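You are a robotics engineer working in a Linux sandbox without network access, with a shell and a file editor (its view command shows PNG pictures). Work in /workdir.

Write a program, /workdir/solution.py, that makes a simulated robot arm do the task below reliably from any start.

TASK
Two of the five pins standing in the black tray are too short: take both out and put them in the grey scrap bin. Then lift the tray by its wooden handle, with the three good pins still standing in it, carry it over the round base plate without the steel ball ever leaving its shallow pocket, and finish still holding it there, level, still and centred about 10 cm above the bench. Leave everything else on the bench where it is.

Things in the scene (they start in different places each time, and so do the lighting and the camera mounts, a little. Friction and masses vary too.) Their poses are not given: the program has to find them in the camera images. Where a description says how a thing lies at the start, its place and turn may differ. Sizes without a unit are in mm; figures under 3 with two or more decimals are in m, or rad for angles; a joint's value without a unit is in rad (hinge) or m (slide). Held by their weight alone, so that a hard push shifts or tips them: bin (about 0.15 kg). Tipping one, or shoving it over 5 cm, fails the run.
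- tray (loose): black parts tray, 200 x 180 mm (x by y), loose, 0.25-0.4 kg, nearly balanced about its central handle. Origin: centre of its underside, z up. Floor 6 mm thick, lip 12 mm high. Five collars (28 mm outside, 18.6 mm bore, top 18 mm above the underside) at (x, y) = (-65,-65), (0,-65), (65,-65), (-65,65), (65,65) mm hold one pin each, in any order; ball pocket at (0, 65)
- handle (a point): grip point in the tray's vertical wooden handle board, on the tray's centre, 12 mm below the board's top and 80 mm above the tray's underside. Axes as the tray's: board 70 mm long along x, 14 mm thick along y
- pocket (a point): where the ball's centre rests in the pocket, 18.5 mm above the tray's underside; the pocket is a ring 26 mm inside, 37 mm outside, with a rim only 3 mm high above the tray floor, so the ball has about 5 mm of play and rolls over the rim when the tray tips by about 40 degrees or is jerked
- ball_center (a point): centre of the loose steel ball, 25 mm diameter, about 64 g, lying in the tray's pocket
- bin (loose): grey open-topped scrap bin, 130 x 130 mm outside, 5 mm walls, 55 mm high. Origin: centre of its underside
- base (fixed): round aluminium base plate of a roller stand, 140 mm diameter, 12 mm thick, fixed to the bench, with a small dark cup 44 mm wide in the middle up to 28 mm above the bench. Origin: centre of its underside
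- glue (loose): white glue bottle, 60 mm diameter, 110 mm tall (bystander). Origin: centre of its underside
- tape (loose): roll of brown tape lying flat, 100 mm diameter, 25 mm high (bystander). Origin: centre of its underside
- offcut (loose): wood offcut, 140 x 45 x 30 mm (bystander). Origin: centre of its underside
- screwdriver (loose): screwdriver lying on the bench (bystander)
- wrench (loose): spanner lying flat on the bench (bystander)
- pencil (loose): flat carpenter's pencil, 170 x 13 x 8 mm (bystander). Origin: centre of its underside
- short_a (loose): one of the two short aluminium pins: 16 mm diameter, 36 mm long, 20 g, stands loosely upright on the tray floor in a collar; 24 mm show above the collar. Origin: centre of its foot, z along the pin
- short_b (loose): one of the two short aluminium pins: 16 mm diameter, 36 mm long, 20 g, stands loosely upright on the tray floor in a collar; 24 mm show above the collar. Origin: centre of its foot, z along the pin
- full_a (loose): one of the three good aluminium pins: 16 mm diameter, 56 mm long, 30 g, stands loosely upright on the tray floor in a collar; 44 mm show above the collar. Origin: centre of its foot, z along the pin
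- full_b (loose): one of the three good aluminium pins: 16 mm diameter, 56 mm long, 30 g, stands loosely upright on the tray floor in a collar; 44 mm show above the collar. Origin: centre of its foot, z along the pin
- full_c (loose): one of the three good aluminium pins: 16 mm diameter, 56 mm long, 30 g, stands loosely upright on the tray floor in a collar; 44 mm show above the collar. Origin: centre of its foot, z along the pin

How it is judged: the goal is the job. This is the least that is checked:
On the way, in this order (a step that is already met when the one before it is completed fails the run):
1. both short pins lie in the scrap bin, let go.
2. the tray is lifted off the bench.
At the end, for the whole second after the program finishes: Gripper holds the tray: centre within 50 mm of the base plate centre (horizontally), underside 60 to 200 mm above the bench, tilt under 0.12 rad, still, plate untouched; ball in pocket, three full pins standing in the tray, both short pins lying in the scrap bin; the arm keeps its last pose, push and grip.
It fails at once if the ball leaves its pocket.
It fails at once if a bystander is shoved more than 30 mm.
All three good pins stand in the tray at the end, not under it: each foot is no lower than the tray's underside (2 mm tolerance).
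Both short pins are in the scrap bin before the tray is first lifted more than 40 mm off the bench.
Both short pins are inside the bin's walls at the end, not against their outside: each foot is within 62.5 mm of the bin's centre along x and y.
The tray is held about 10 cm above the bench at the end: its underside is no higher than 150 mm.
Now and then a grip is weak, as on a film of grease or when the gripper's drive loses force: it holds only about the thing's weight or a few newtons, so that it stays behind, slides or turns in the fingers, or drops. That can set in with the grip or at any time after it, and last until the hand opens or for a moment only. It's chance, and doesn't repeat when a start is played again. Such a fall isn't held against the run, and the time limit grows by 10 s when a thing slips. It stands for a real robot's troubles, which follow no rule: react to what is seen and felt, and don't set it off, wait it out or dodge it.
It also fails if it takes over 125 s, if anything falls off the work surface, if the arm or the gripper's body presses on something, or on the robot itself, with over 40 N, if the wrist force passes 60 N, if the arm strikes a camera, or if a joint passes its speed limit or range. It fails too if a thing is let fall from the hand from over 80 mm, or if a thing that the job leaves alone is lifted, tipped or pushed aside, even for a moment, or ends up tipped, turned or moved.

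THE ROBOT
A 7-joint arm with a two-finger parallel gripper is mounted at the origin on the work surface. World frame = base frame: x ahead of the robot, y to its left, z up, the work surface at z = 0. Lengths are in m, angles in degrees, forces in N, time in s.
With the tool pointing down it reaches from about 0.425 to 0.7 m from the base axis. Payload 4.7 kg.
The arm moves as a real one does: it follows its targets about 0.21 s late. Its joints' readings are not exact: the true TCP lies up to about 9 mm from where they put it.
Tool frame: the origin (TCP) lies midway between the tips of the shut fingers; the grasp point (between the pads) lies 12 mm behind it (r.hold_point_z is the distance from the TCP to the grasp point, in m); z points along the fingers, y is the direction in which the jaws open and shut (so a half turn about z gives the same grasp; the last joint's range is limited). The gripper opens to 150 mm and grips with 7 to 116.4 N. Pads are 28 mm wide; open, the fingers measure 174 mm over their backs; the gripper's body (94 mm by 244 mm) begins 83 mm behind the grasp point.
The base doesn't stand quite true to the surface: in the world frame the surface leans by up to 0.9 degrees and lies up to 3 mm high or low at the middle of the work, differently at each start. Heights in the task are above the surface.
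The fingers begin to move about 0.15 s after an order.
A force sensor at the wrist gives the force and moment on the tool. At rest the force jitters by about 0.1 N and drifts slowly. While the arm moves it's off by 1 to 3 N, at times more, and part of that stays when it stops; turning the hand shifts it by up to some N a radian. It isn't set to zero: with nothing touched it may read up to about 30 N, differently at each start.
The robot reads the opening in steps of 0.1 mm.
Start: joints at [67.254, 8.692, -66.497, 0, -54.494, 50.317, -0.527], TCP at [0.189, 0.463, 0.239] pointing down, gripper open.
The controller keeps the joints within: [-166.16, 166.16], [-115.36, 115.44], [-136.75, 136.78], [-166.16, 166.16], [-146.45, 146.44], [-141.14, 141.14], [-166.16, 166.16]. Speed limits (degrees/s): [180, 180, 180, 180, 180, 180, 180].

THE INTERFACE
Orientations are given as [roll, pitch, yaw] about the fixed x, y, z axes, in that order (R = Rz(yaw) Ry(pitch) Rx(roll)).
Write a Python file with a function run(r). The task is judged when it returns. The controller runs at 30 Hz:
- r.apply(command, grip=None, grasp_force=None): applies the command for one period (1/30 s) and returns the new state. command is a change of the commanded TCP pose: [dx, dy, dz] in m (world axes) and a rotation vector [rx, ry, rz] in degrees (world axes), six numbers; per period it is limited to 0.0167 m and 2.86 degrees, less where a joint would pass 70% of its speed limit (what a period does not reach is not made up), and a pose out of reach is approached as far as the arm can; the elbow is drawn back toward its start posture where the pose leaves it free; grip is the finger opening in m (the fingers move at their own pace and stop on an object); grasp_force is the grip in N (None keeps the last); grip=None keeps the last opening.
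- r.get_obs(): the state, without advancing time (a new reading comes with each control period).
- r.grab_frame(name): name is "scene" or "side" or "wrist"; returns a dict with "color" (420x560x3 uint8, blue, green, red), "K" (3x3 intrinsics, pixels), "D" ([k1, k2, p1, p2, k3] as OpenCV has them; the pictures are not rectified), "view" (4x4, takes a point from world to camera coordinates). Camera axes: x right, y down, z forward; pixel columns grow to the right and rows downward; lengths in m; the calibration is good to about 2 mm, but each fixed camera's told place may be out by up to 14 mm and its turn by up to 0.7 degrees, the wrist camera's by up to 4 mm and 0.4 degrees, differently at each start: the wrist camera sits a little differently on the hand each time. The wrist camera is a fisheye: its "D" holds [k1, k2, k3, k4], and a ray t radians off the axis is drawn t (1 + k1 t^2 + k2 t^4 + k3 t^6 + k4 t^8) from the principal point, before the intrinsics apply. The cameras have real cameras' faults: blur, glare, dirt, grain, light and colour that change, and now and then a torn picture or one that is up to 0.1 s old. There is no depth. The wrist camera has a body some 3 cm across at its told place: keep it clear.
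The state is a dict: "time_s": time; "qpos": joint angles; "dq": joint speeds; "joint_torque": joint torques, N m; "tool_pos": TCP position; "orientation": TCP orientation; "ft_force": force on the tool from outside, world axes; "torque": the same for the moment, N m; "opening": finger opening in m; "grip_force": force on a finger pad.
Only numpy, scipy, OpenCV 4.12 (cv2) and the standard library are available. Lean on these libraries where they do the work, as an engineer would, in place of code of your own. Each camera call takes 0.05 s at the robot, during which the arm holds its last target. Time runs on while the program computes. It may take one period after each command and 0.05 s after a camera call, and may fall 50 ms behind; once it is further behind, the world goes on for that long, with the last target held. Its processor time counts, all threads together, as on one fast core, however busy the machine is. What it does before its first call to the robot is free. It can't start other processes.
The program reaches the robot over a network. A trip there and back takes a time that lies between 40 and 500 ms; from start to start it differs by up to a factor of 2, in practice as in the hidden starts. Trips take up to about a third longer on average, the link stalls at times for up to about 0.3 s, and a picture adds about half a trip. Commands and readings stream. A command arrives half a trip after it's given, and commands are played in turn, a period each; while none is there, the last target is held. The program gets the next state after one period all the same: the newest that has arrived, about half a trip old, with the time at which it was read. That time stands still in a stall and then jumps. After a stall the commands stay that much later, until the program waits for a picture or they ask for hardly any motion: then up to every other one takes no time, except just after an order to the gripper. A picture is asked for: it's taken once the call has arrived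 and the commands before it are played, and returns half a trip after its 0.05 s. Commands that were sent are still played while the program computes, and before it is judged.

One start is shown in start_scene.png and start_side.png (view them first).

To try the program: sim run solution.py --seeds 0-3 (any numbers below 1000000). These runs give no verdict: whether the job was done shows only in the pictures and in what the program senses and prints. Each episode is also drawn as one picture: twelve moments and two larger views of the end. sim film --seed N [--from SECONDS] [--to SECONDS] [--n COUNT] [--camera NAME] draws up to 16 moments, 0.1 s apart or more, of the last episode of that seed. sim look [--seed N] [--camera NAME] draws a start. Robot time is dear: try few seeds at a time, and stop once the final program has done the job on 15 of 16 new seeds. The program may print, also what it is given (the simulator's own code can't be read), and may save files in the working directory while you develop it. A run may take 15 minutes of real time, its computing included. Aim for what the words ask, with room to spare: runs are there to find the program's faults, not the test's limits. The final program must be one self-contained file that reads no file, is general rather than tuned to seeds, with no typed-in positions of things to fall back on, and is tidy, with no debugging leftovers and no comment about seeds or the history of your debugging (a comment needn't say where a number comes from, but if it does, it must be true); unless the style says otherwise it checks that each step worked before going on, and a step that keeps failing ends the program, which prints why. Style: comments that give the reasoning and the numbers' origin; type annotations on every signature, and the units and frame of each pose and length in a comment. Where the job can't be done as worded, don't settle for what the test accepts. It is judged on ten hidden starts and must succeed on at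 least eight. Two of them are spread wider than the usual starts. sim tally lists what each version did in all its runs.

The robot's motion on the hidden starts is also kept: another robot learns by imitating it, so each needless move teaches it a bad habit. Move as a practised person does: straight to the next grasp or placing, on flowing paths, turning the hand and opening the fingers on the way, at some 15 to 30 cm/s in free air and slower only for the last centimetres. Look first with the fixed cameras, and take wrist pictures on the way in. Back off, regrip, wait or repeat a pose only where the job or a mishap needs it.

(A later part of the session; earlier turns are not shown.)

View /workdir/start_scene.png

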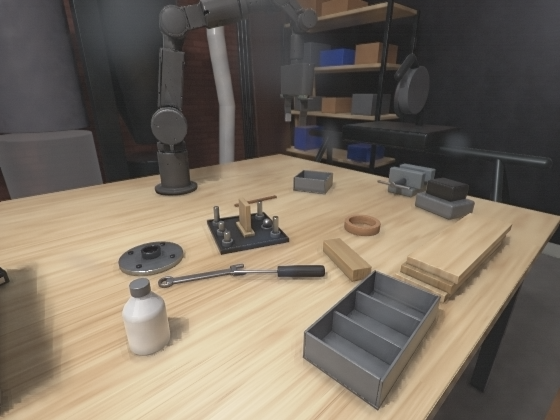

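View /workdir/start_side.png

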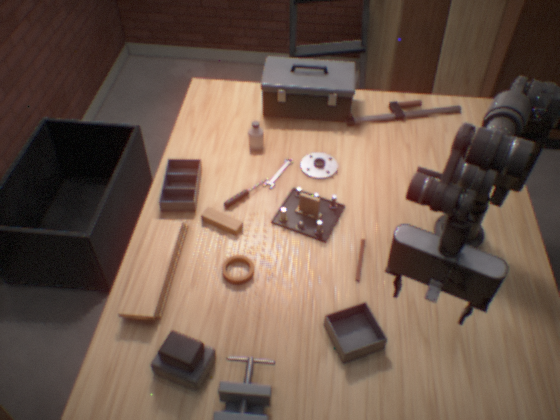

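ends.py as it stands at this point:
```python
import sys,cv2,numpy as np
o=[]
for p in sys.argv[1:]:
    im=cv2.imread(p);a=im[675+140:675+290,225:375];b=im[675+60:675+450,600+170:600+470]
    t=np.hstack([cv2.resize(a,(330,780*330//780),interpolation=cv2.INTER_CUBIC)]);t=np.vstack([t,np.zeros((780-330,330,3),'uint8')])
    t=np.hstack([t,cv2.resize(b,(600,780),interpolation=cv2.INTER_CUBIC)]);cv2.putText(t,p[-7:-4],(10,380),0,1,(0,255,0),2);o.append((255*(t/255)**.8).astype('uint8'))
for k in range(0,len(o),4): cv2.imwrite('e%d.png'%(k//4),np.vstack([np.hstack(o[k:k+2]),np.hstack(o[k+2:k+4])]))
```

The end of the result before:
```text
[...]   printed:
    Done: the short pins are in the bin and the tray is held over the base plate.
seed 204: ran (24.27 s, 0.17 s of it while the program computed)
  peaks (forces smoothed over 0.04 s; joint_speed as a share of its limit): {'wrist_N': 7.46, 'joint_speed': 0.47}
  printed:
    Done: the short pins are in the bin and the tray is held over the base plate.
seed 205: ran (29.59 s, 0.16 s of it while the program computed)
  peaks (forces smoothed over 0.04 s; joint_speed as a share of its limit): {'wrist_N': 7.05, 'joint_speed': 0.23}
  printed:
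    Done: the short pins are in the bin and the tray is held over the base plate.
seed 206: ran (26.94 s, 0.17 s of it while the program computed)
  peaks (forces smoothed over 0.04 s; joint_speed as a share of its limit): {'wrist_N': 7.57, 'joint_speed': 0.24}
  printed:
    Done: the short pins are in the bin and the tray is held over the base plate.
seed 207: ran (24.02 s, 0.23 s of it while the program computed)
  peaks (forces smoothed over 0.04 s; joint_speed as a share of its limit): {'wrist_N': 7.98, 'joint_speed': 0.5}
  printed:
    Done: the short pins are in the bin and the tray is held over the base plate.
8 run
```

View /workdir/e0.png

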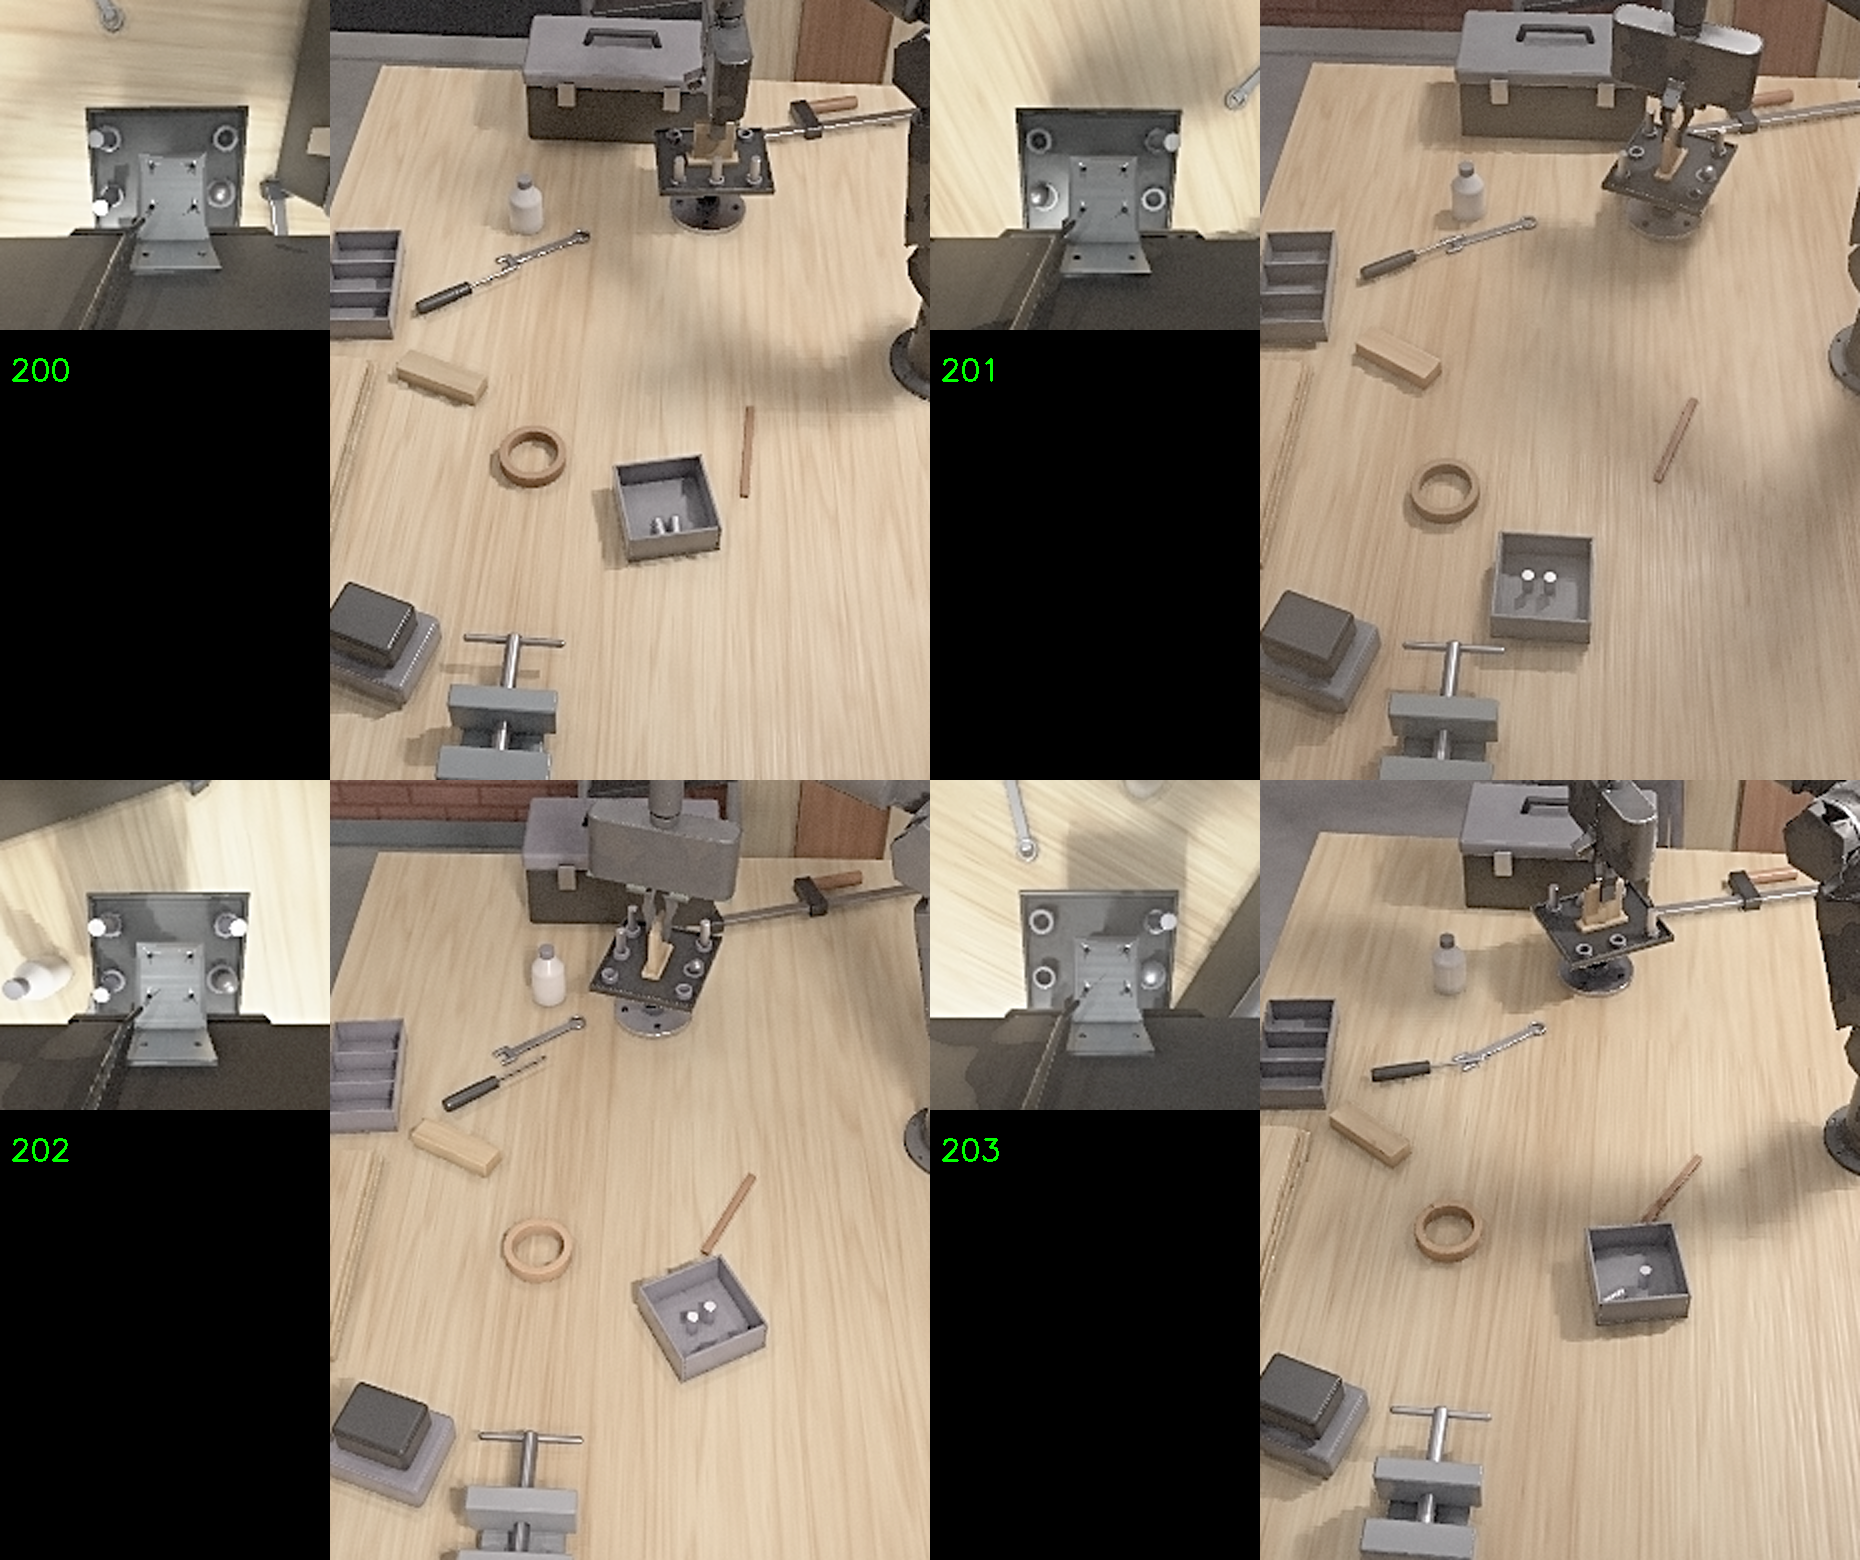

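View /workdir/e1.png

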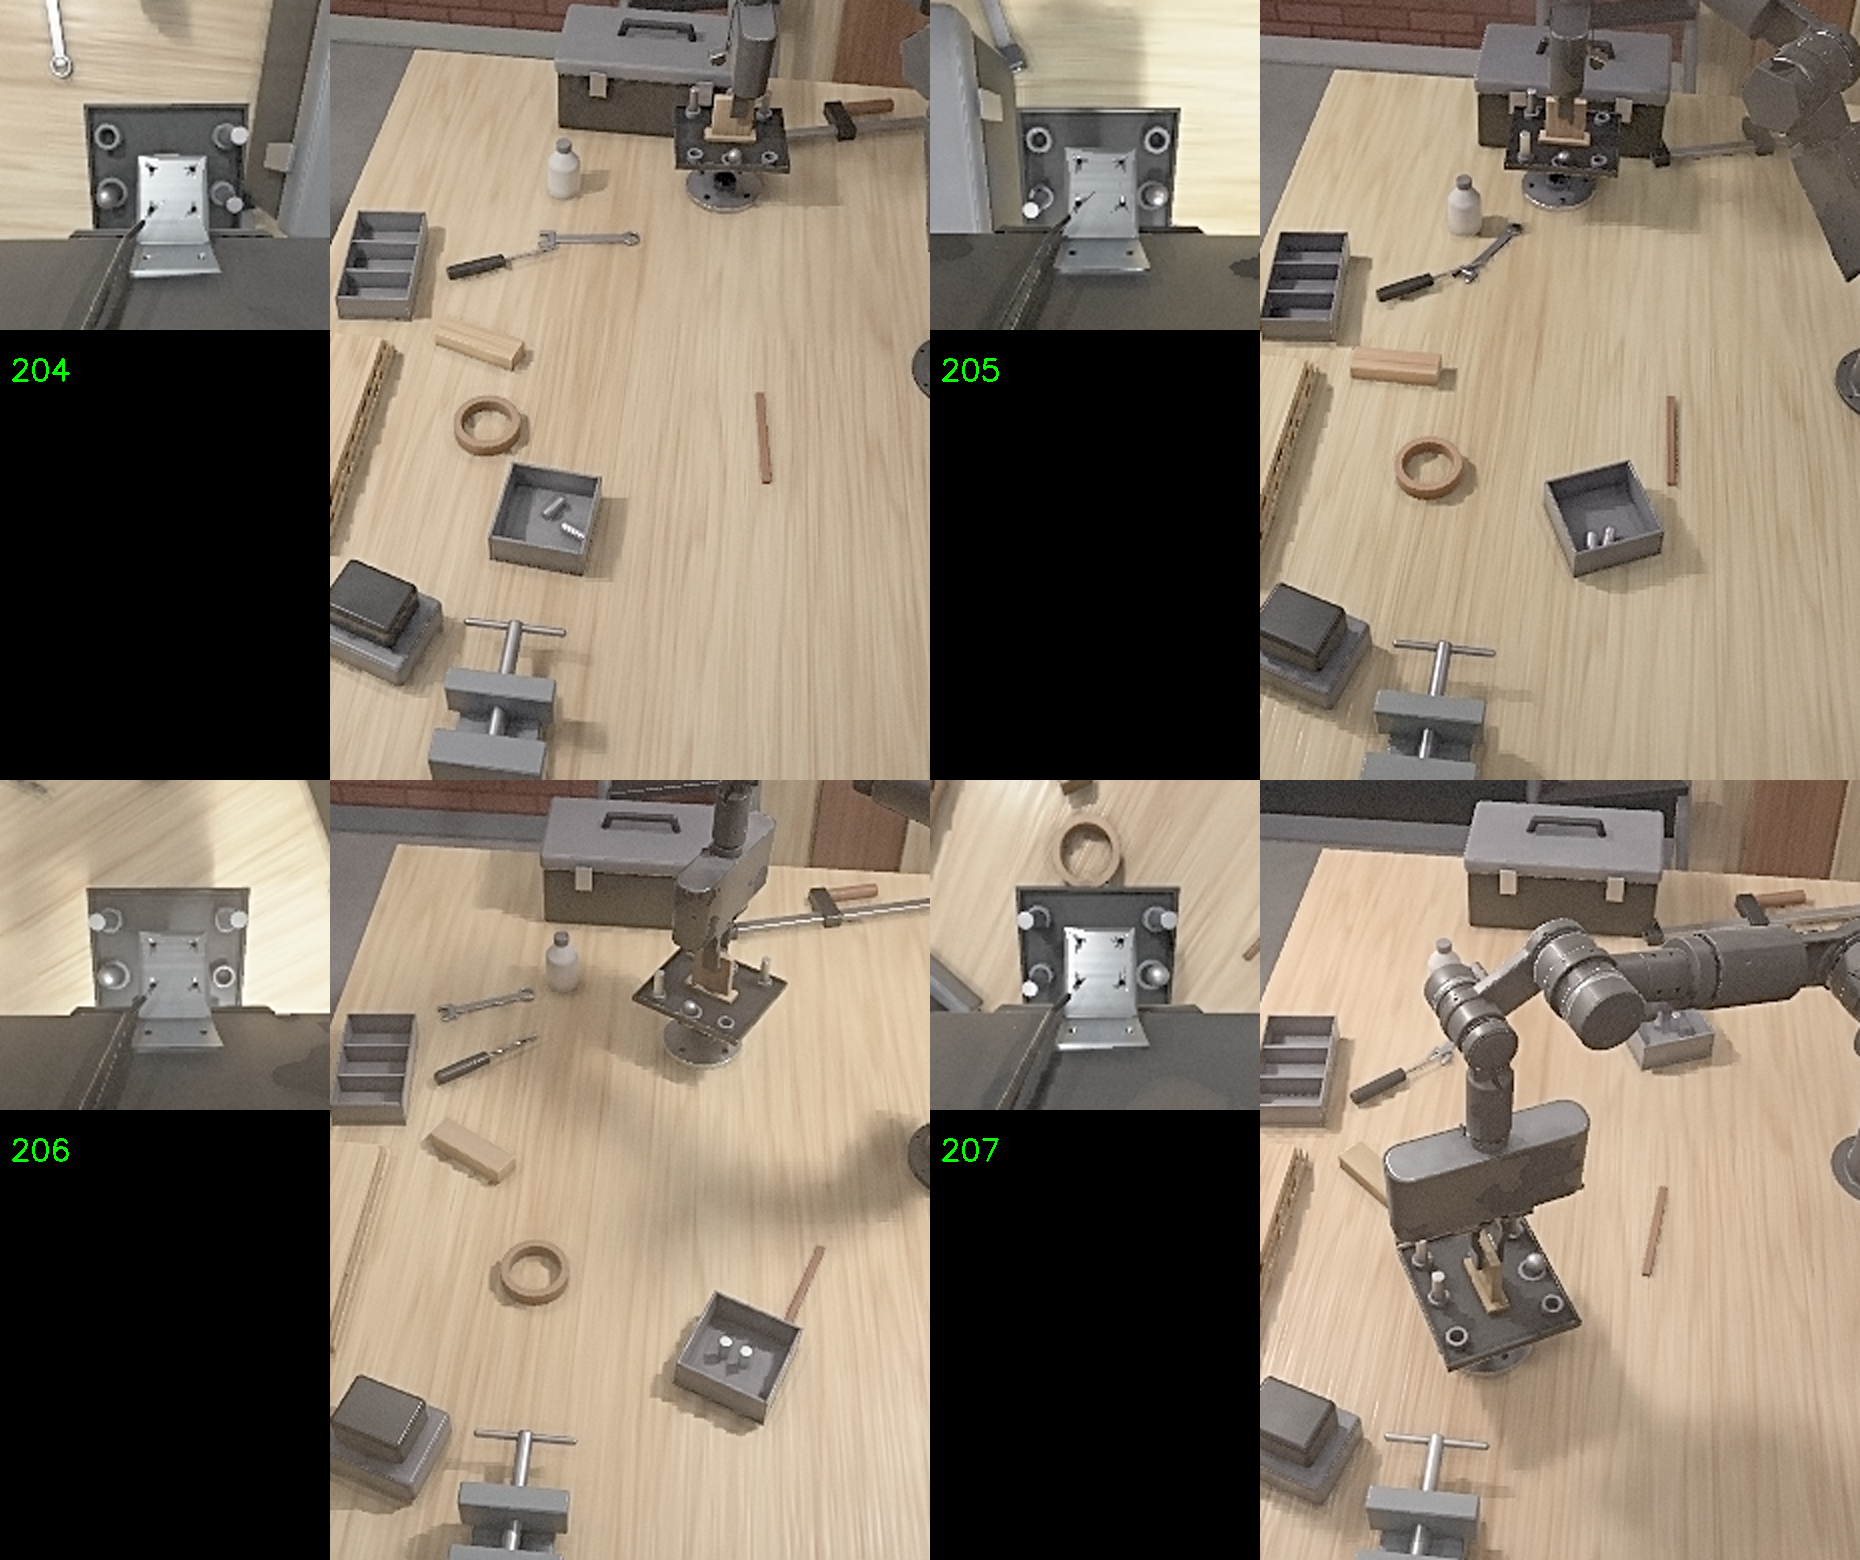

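```bash
cd /workdir && md5sum solution.py; sim run solution.py --seeds 208-215 2>&1 | grep -v drawn; python ends.py $(ls pics/film_*_20[89].png pics/film_*_21[0-5].png); sim tally | tail -4
```

View /workdir/e0.png

View /workdir/e1.png

View /workdir/pics/part_2_41.png

```text
407dcb9dab79c75cc2916e62df333bc8  solution.py
seed 208: ran (24.81 s, 0.22 s of it while the program computed)
  peaks (forces smoothed over 0.04 s; joint_speed as a share of its limit): {'wrist_N': 6.68, 'joint_speed': 0.53}
  printed:
    Done: the short pins are in the bin and the tray is held over the base plate.
seed 209: ran (24.51 s, 0.17 s of it while the program computed)
  peaks (forces smoothed over 0.04 s; joint_speed as a share of its limit): {'wrist_N': 6.68, 'joint_speed': 0.21}
  printed:
    Done: the short pins are in the bin and the tray is held over the base plate.
seed 210: ran (26.48 s, 0.17 s of it while the program computed)
  peaks (forces smoothed over 0.04 s; joint_speed as a share of its limit): {'wrist_N': 7.2, 'joint_speed': 0.31}
  printed:
    The tray has slid 8 mm and swung 0.02 rad in the fingers.
    Done: the short pins are in the bin and the tray is held over the base plate.
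seed 211: ran (24.22 s, 0.23 s of it while the program computed)
  peaks (forces smoothed over 0.04 s; joint_speed as a share of its limit): {'wrist_N': 8.56, 'joint_speed': 0.25}
  printed:
    Done: the short pins are in the bin and the tray is held over the base plate.
seed 212: ran (25.8 s, 0.16 s of it while the program computed)
  peaks (forces smoothed over 0.04 s; joint_speed as a share of its limit): {'wrist_N': 7.6, 'joint_speed': 0.42}
  printed:
    Done: the short pins are in the bin and the tray is held over the base plate.
seed 213: ran (26.0 s, 0.23 s of it while the program computed)
  peaks (forces smoothed over 0.04 s; joint_speed as a share of its limit): {'wrist_N': 7.59, 'joint_speed': 0.25}
  printed:
    Done: the short pins are in the bin and the tray is held over the base plate.
seed 214: ran (40.41 s, 0.21 s of it while the program computed)
  peaks (forces smoothed over 0.04 s; joint_speed as a share of its limit): {'wrist_N': 7.31, 'joint_speed': 0.45}
  printed:
    At 11.1 s the load slipped out of the fingers.
    At 16.3 s the load slipped out of the fingers.
    Done: the short pins are in the bin and the tray is held over the base plate.
seed 215: ran (23.82 s, 0.22 s of it while the program computed)
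  peaks (forces smoothed over 0.04 s; joint_speed as a share of its limit): {'wrist_N': 7.52, 'joint_speed': 0.32}
  printed:
    Done: the short pins are in the bin and the tray is held over the base plate.
8 run
version 9, reach.py: 1 runs, on seeds 20; peak wrist force 5 N, highest fall 0 mm, largest shift of a thing to be left alone 0 mm
version 10, solution.py: 16 runs, on seeds 100-115; peak wrist force 25 N, highest fall 17 mm, largest shift of a thing to be left alone 0 mm
version 11, inj3.py: 1 runs, on seeds 41; peak wrist force 14 N, highest fall 17 mm, largest shift of a thing to be left alone 0 mm
version 12, solution.py as it stands: 16 runs, on seeds 200-215; peak wrist force 9 N, highest fall 18 mm, largest shift of a thing to be left alone 0 mm
```

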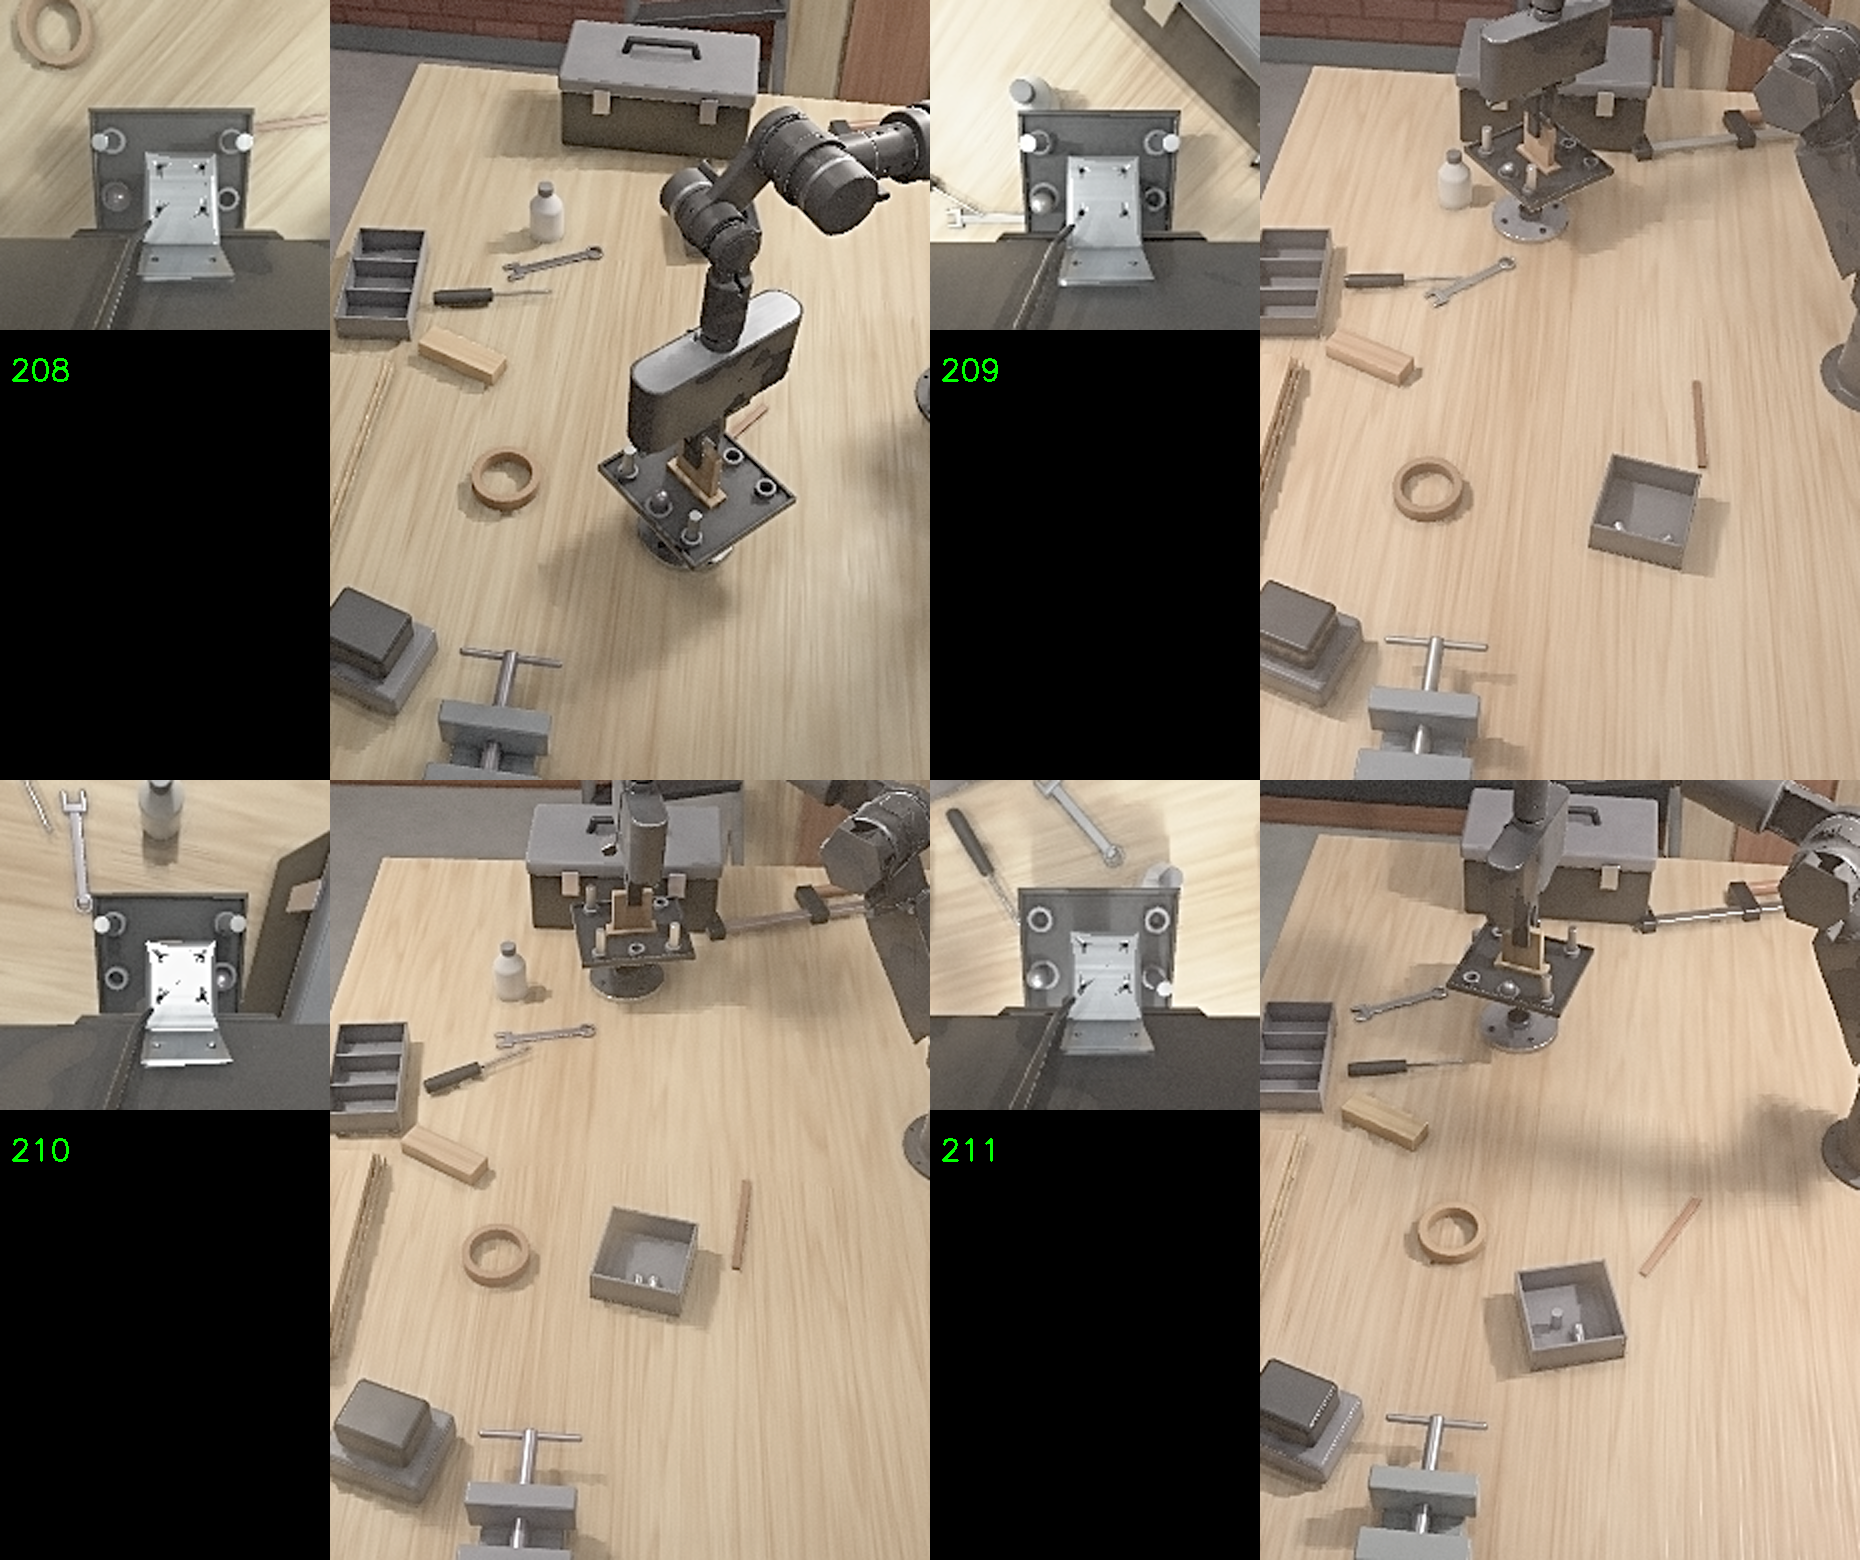

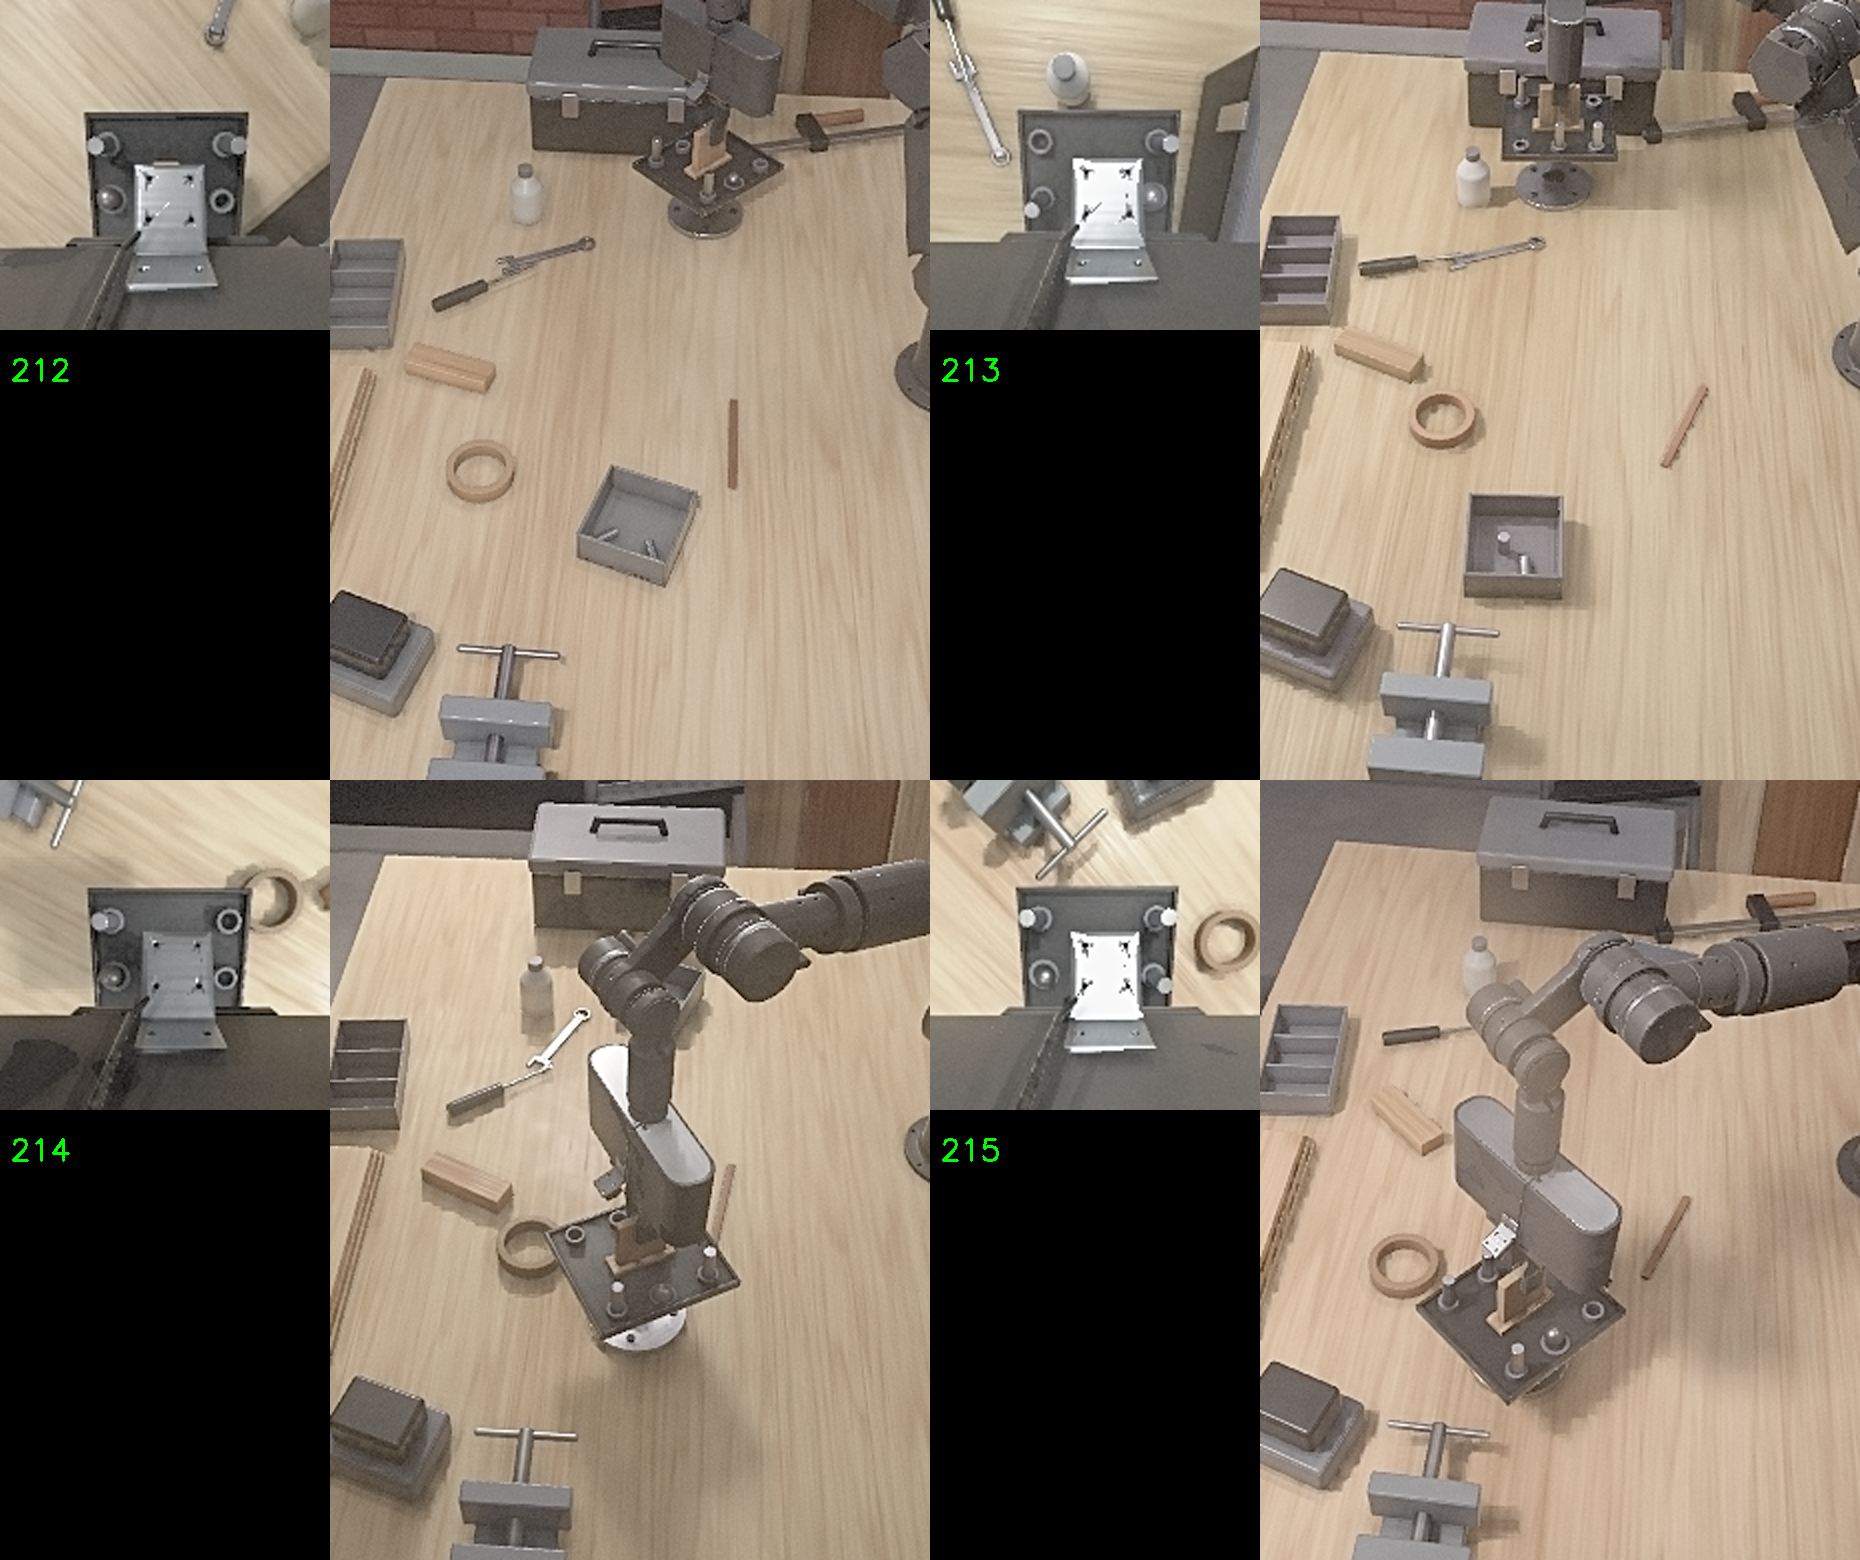

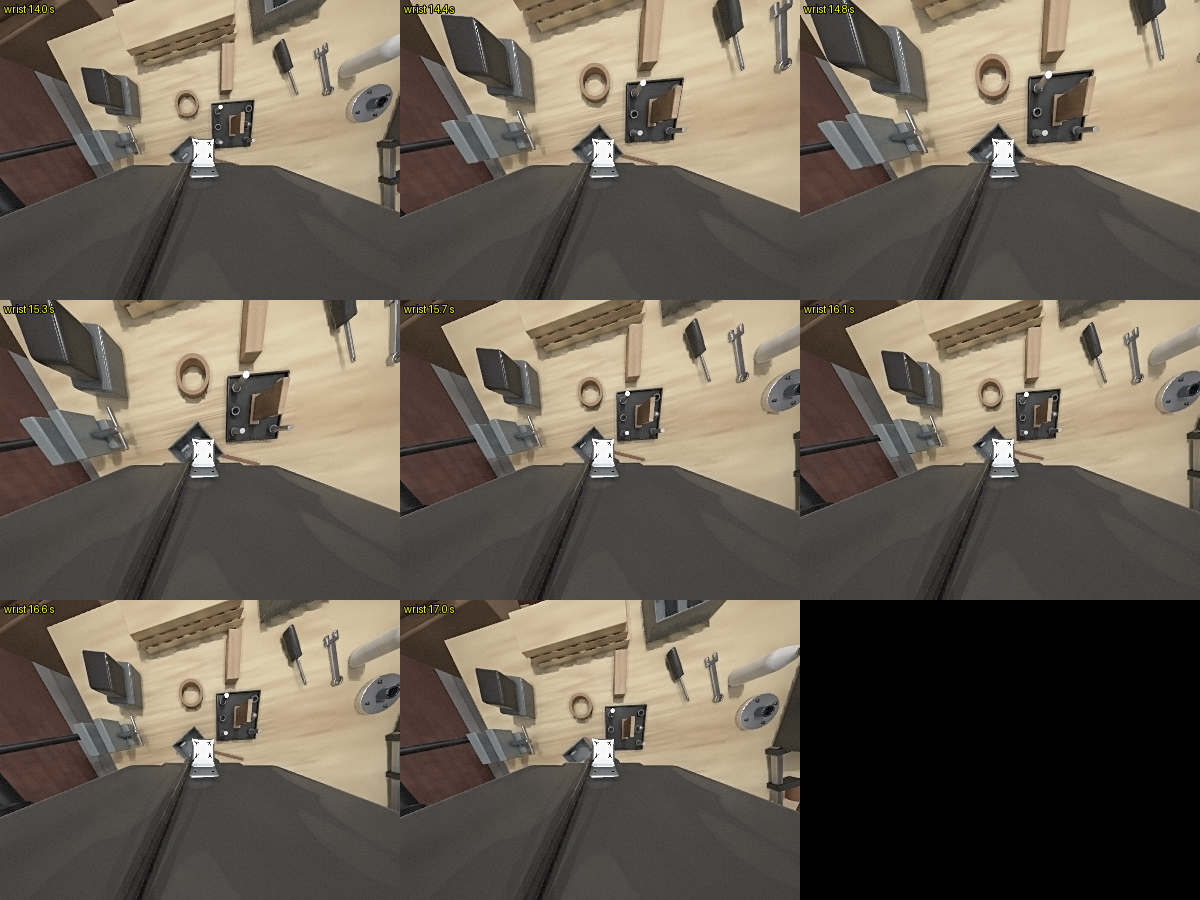

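```bash
cd /workdir && L=""; for a in "207 17 20" "208 17.5 20.5" "214 33 36" "215 16.5 19.5"; do set -- $a; L="$L $(sim film --seed $1 --from $2 --to $3 --n 4 --camera side | awk '{print $2}')"; done; echo $L; python - $L <<'E'
import sys,cv2,numpy as np
R=[]
for p in sys.argv[1:]:
    im=cv2.imread(p);print(im.shape);w=im.shape[1]//(2 if im.shape[0]>600 else 3 if im.shape[0]>400 else 4);h=w*3//4
    T=[im[y:y+h,x:x+w] for y in range(0,im.shape[0],h) for x in range(0,im.shape[1],w)][:4]
    R.append(np.hstack([cv2.resize(t[int(h*.15):int(h*.55),int(w*.42):int(w*.78)],(450,375),interpolation=cv2.INTER_CUBIC) for t in T]))
cv2.imwrite('m.png',np.vstack(R))
E
sim film --seed 214 --from 8 --to 23 --n 16 --camera wrist
```

View /workdir/m.png

```text
/workdir/pics/part_3_207.png /workdir/pics/part_4_208.png /workdir/pics/part_5_214.png /workdir/pics/part_6_215.png
(900, 1200, 3)
(900, 1200, 3)
(900, 1200, 3)
(900, 1200, 3)
picture: /workdir/pics/part_7_214.png
```

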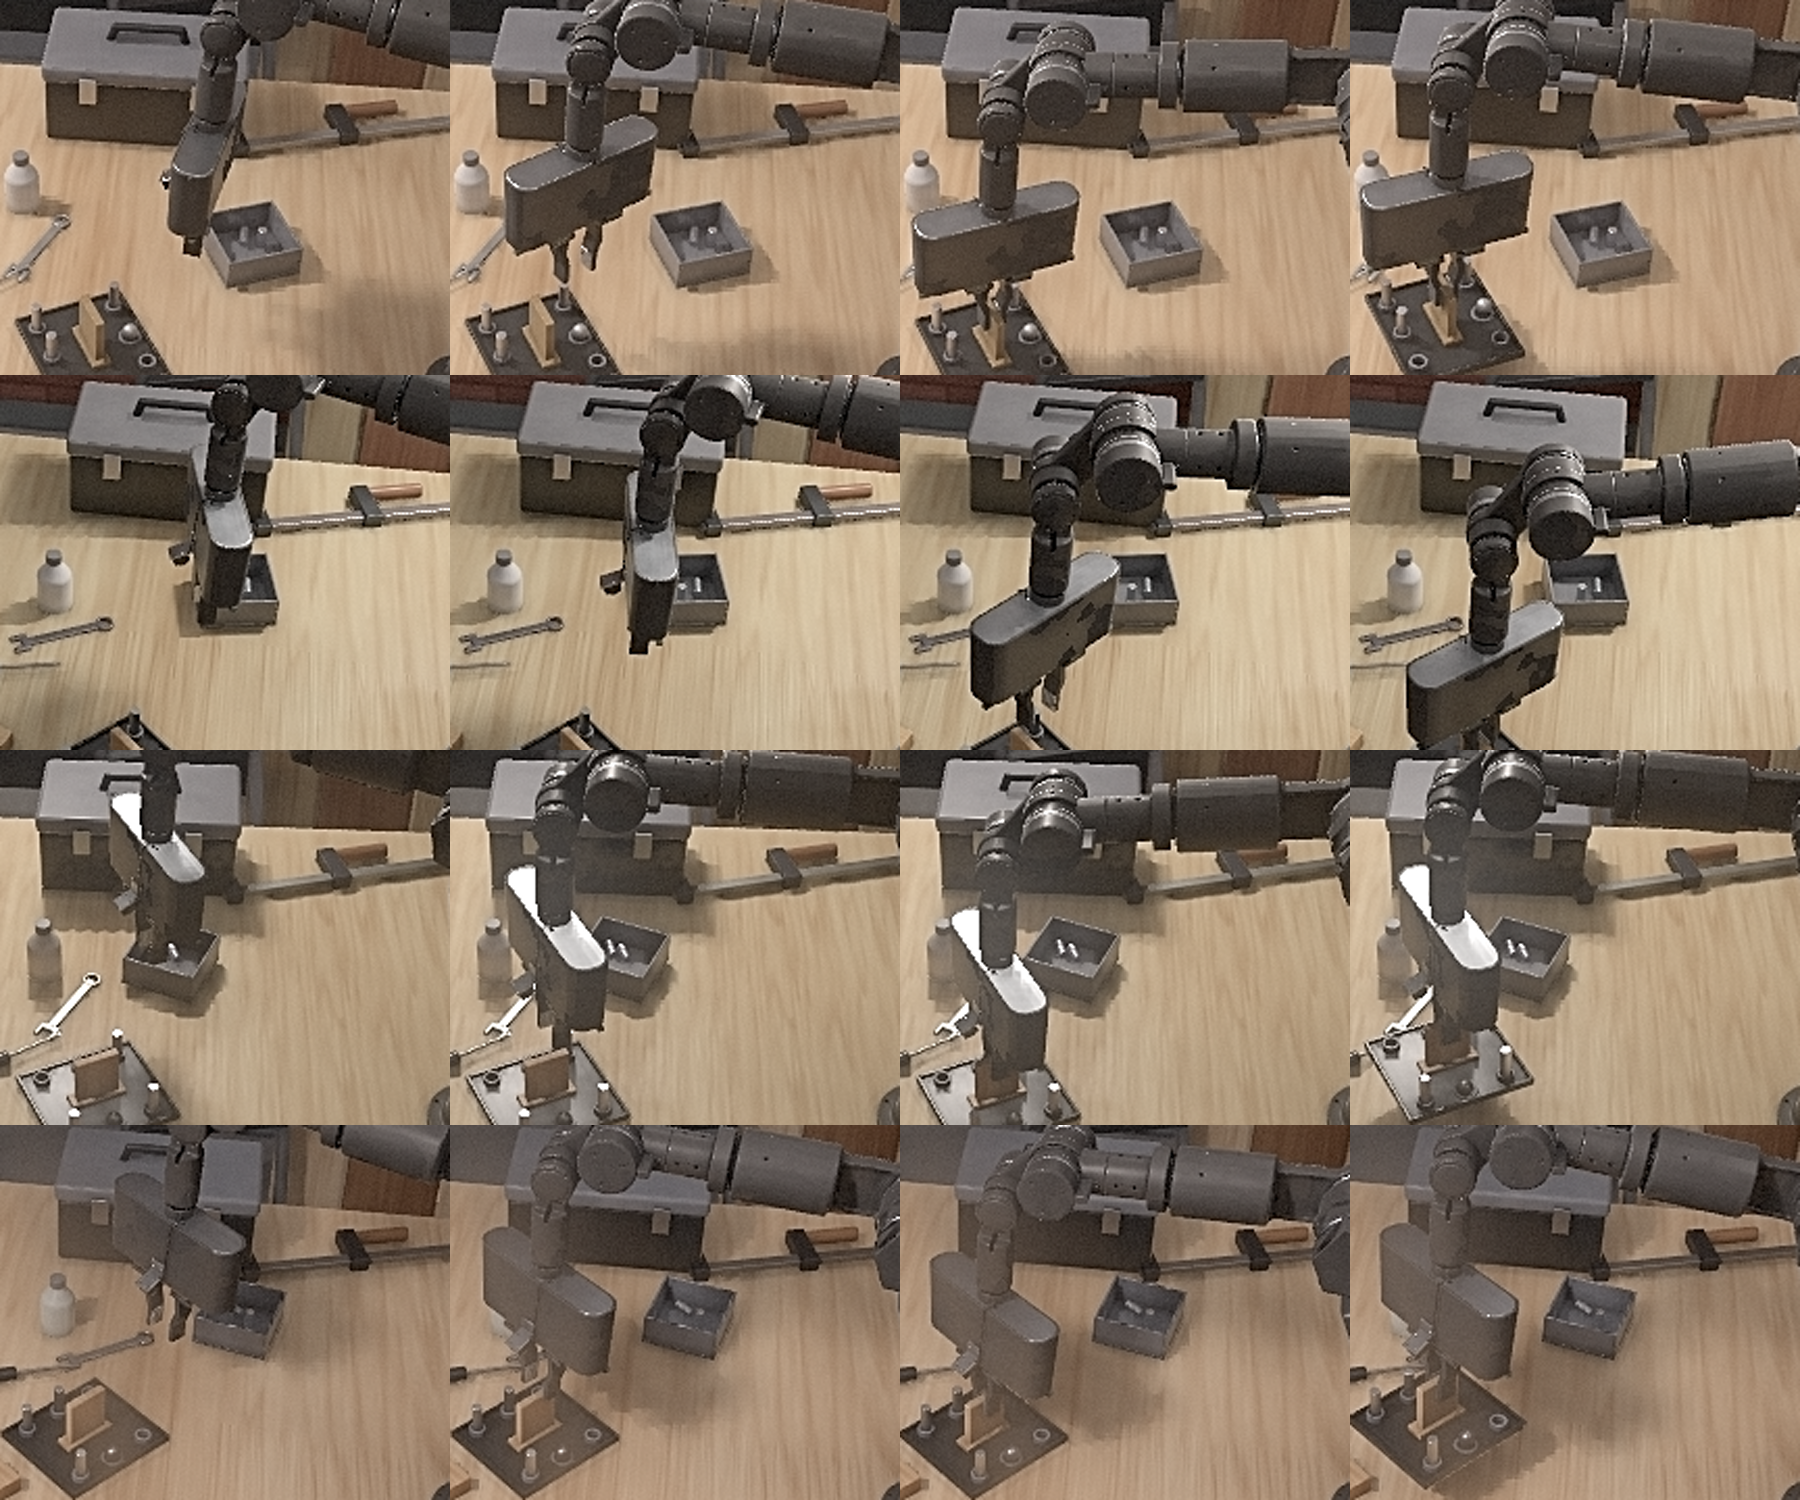

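View /workdir/pics/part_7_214.png

```bash
cd /workdir && md5sum solution.py; awk 'length>120' solution.py | wc -l; grep -n -i -E "seed|dbg|debug|open\(|pickle" solution.py; diff sol_v2.py solution.py | grep '^>' 
```

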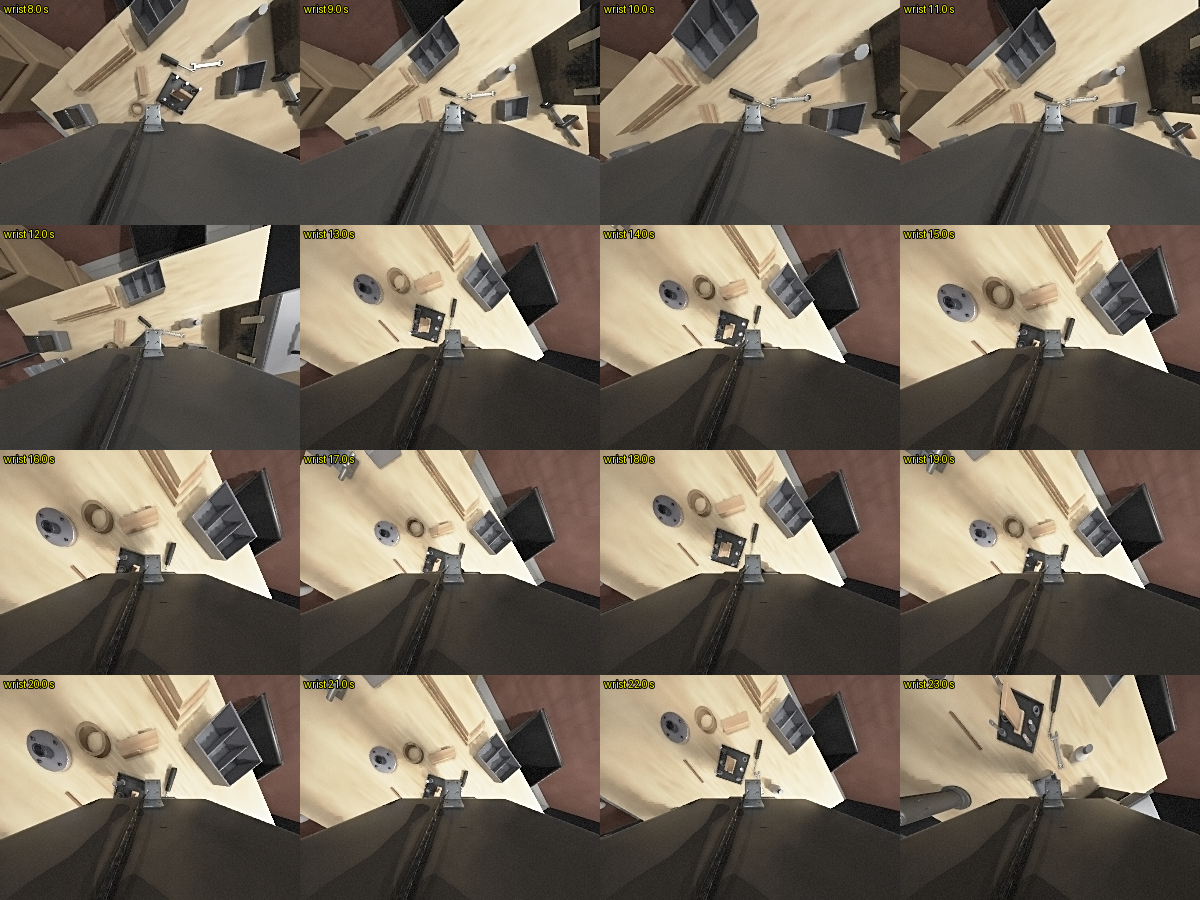

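```text
407dcb9dab79c75cc2916e62df333bc8  solution.py
0
658:    def open(self) -> None:
933:        self.arm.open()
1144:        self.arm.open()
> BULKY_GAP = 0.045  # kept beside mapped furniture: by touch, the toolbox's lid stands 2 to 4 cm out from its mapped foot
> TOUCH_FORCE = 9.0  # sideways and at rest, where the sensor was seen to stray by up to 6.5 N in a carry
>         self.shape, self.pose, self.error = shape, pose.copy(), 0.008
>         # Slanting rays lose range accuracy with the square of the distance: beyond 35 cm the side camera is better.
>         error = 0.002 + 0.05 * float(np.linalg.norm(view.eye[:2] - guess[:2])) ** 2
> def make_room(station: Array, footprint: Array, points: Array, gap: float, slack: float) -> tuple[Array, float]:
>     """A station turned, and if need be shifted by up to `slack`, just enough to keep a footprint `gap` off points.
>     The points are in the world frame. Returns the station with the gap that it has. The arm's reach and the
>     wrist's range are respected too.
>     room = gaps(stations, footprint, points[np.linalg.norm(points[:, :2] - station[:2], axis=1) < 0.18 + gap])
>     crowding = np.maximum(gap - room, 0).sum(axis=1)  # a sum still ranks stations that all overlap
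>     def ease_off(self, free_force: Array) -> bool:
>         """Give way to a sideways push, if the force differs from one read when free (world axes); True if it did."""
>         push = (self.state["ft_force"] - free_force)[:2]
>         size = float(np.linalg.norm(push))
>         if size < TOUCH_FORCE:
>             return False
>         distance = 0.001 * size + 0.01  # the arm was seen to yield about 1 mm a newton; 1 cm more makes a gap
>         for station in self.station + np.outer(progress(0.5, 0.4), np.r_[distance * push / size, 0, 0]):
>             self.send(station)  # unwatched, for the force is meant to change
>         return True
> 
>         self.bulky, self.side_eye = bulky_rim(side), side.eye
>             # The side camera's error is mostly a turn: the same way all over the bench, and growing with distance.
>             error = (pose[:2] - self.tray[:2]) / np.linalg.norm(self.tray[:2] - self.side_eye[:2])
>                 thing.pose[:2] += error * np.linalg.norm(thing.pose[:2] - self.side_eye[:2])
>         self.move(make_room(station, BODY, cap, 0.025, 0.0)[0])
>         station, gap = make_room(station, BODY, self.bulky_near(self.bin), BULKY_GAP, 0.01)
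>         if gap < BULKY_GAP - CELL:  # then the body stays above what is near; the pin falls 55 mm, of the 80 allowed
>         """Carry the gripped tray over the base plate and see that it hangs free, level and high enough."""
>         start, free_force = self.arm.station, np.array(self.arm.state["ft_force"])
>         goal, _ = make_room(goal, HELD_TRAY, self.bulky_near(self.base), BULKY_GAP, 0.03)  # of the 5 cm allowed
>         if self.arm.ease_off(free_force):
>             print("The tray came up against something and was moved off it.")
>             slip = self.tray_slip(start[3])
```

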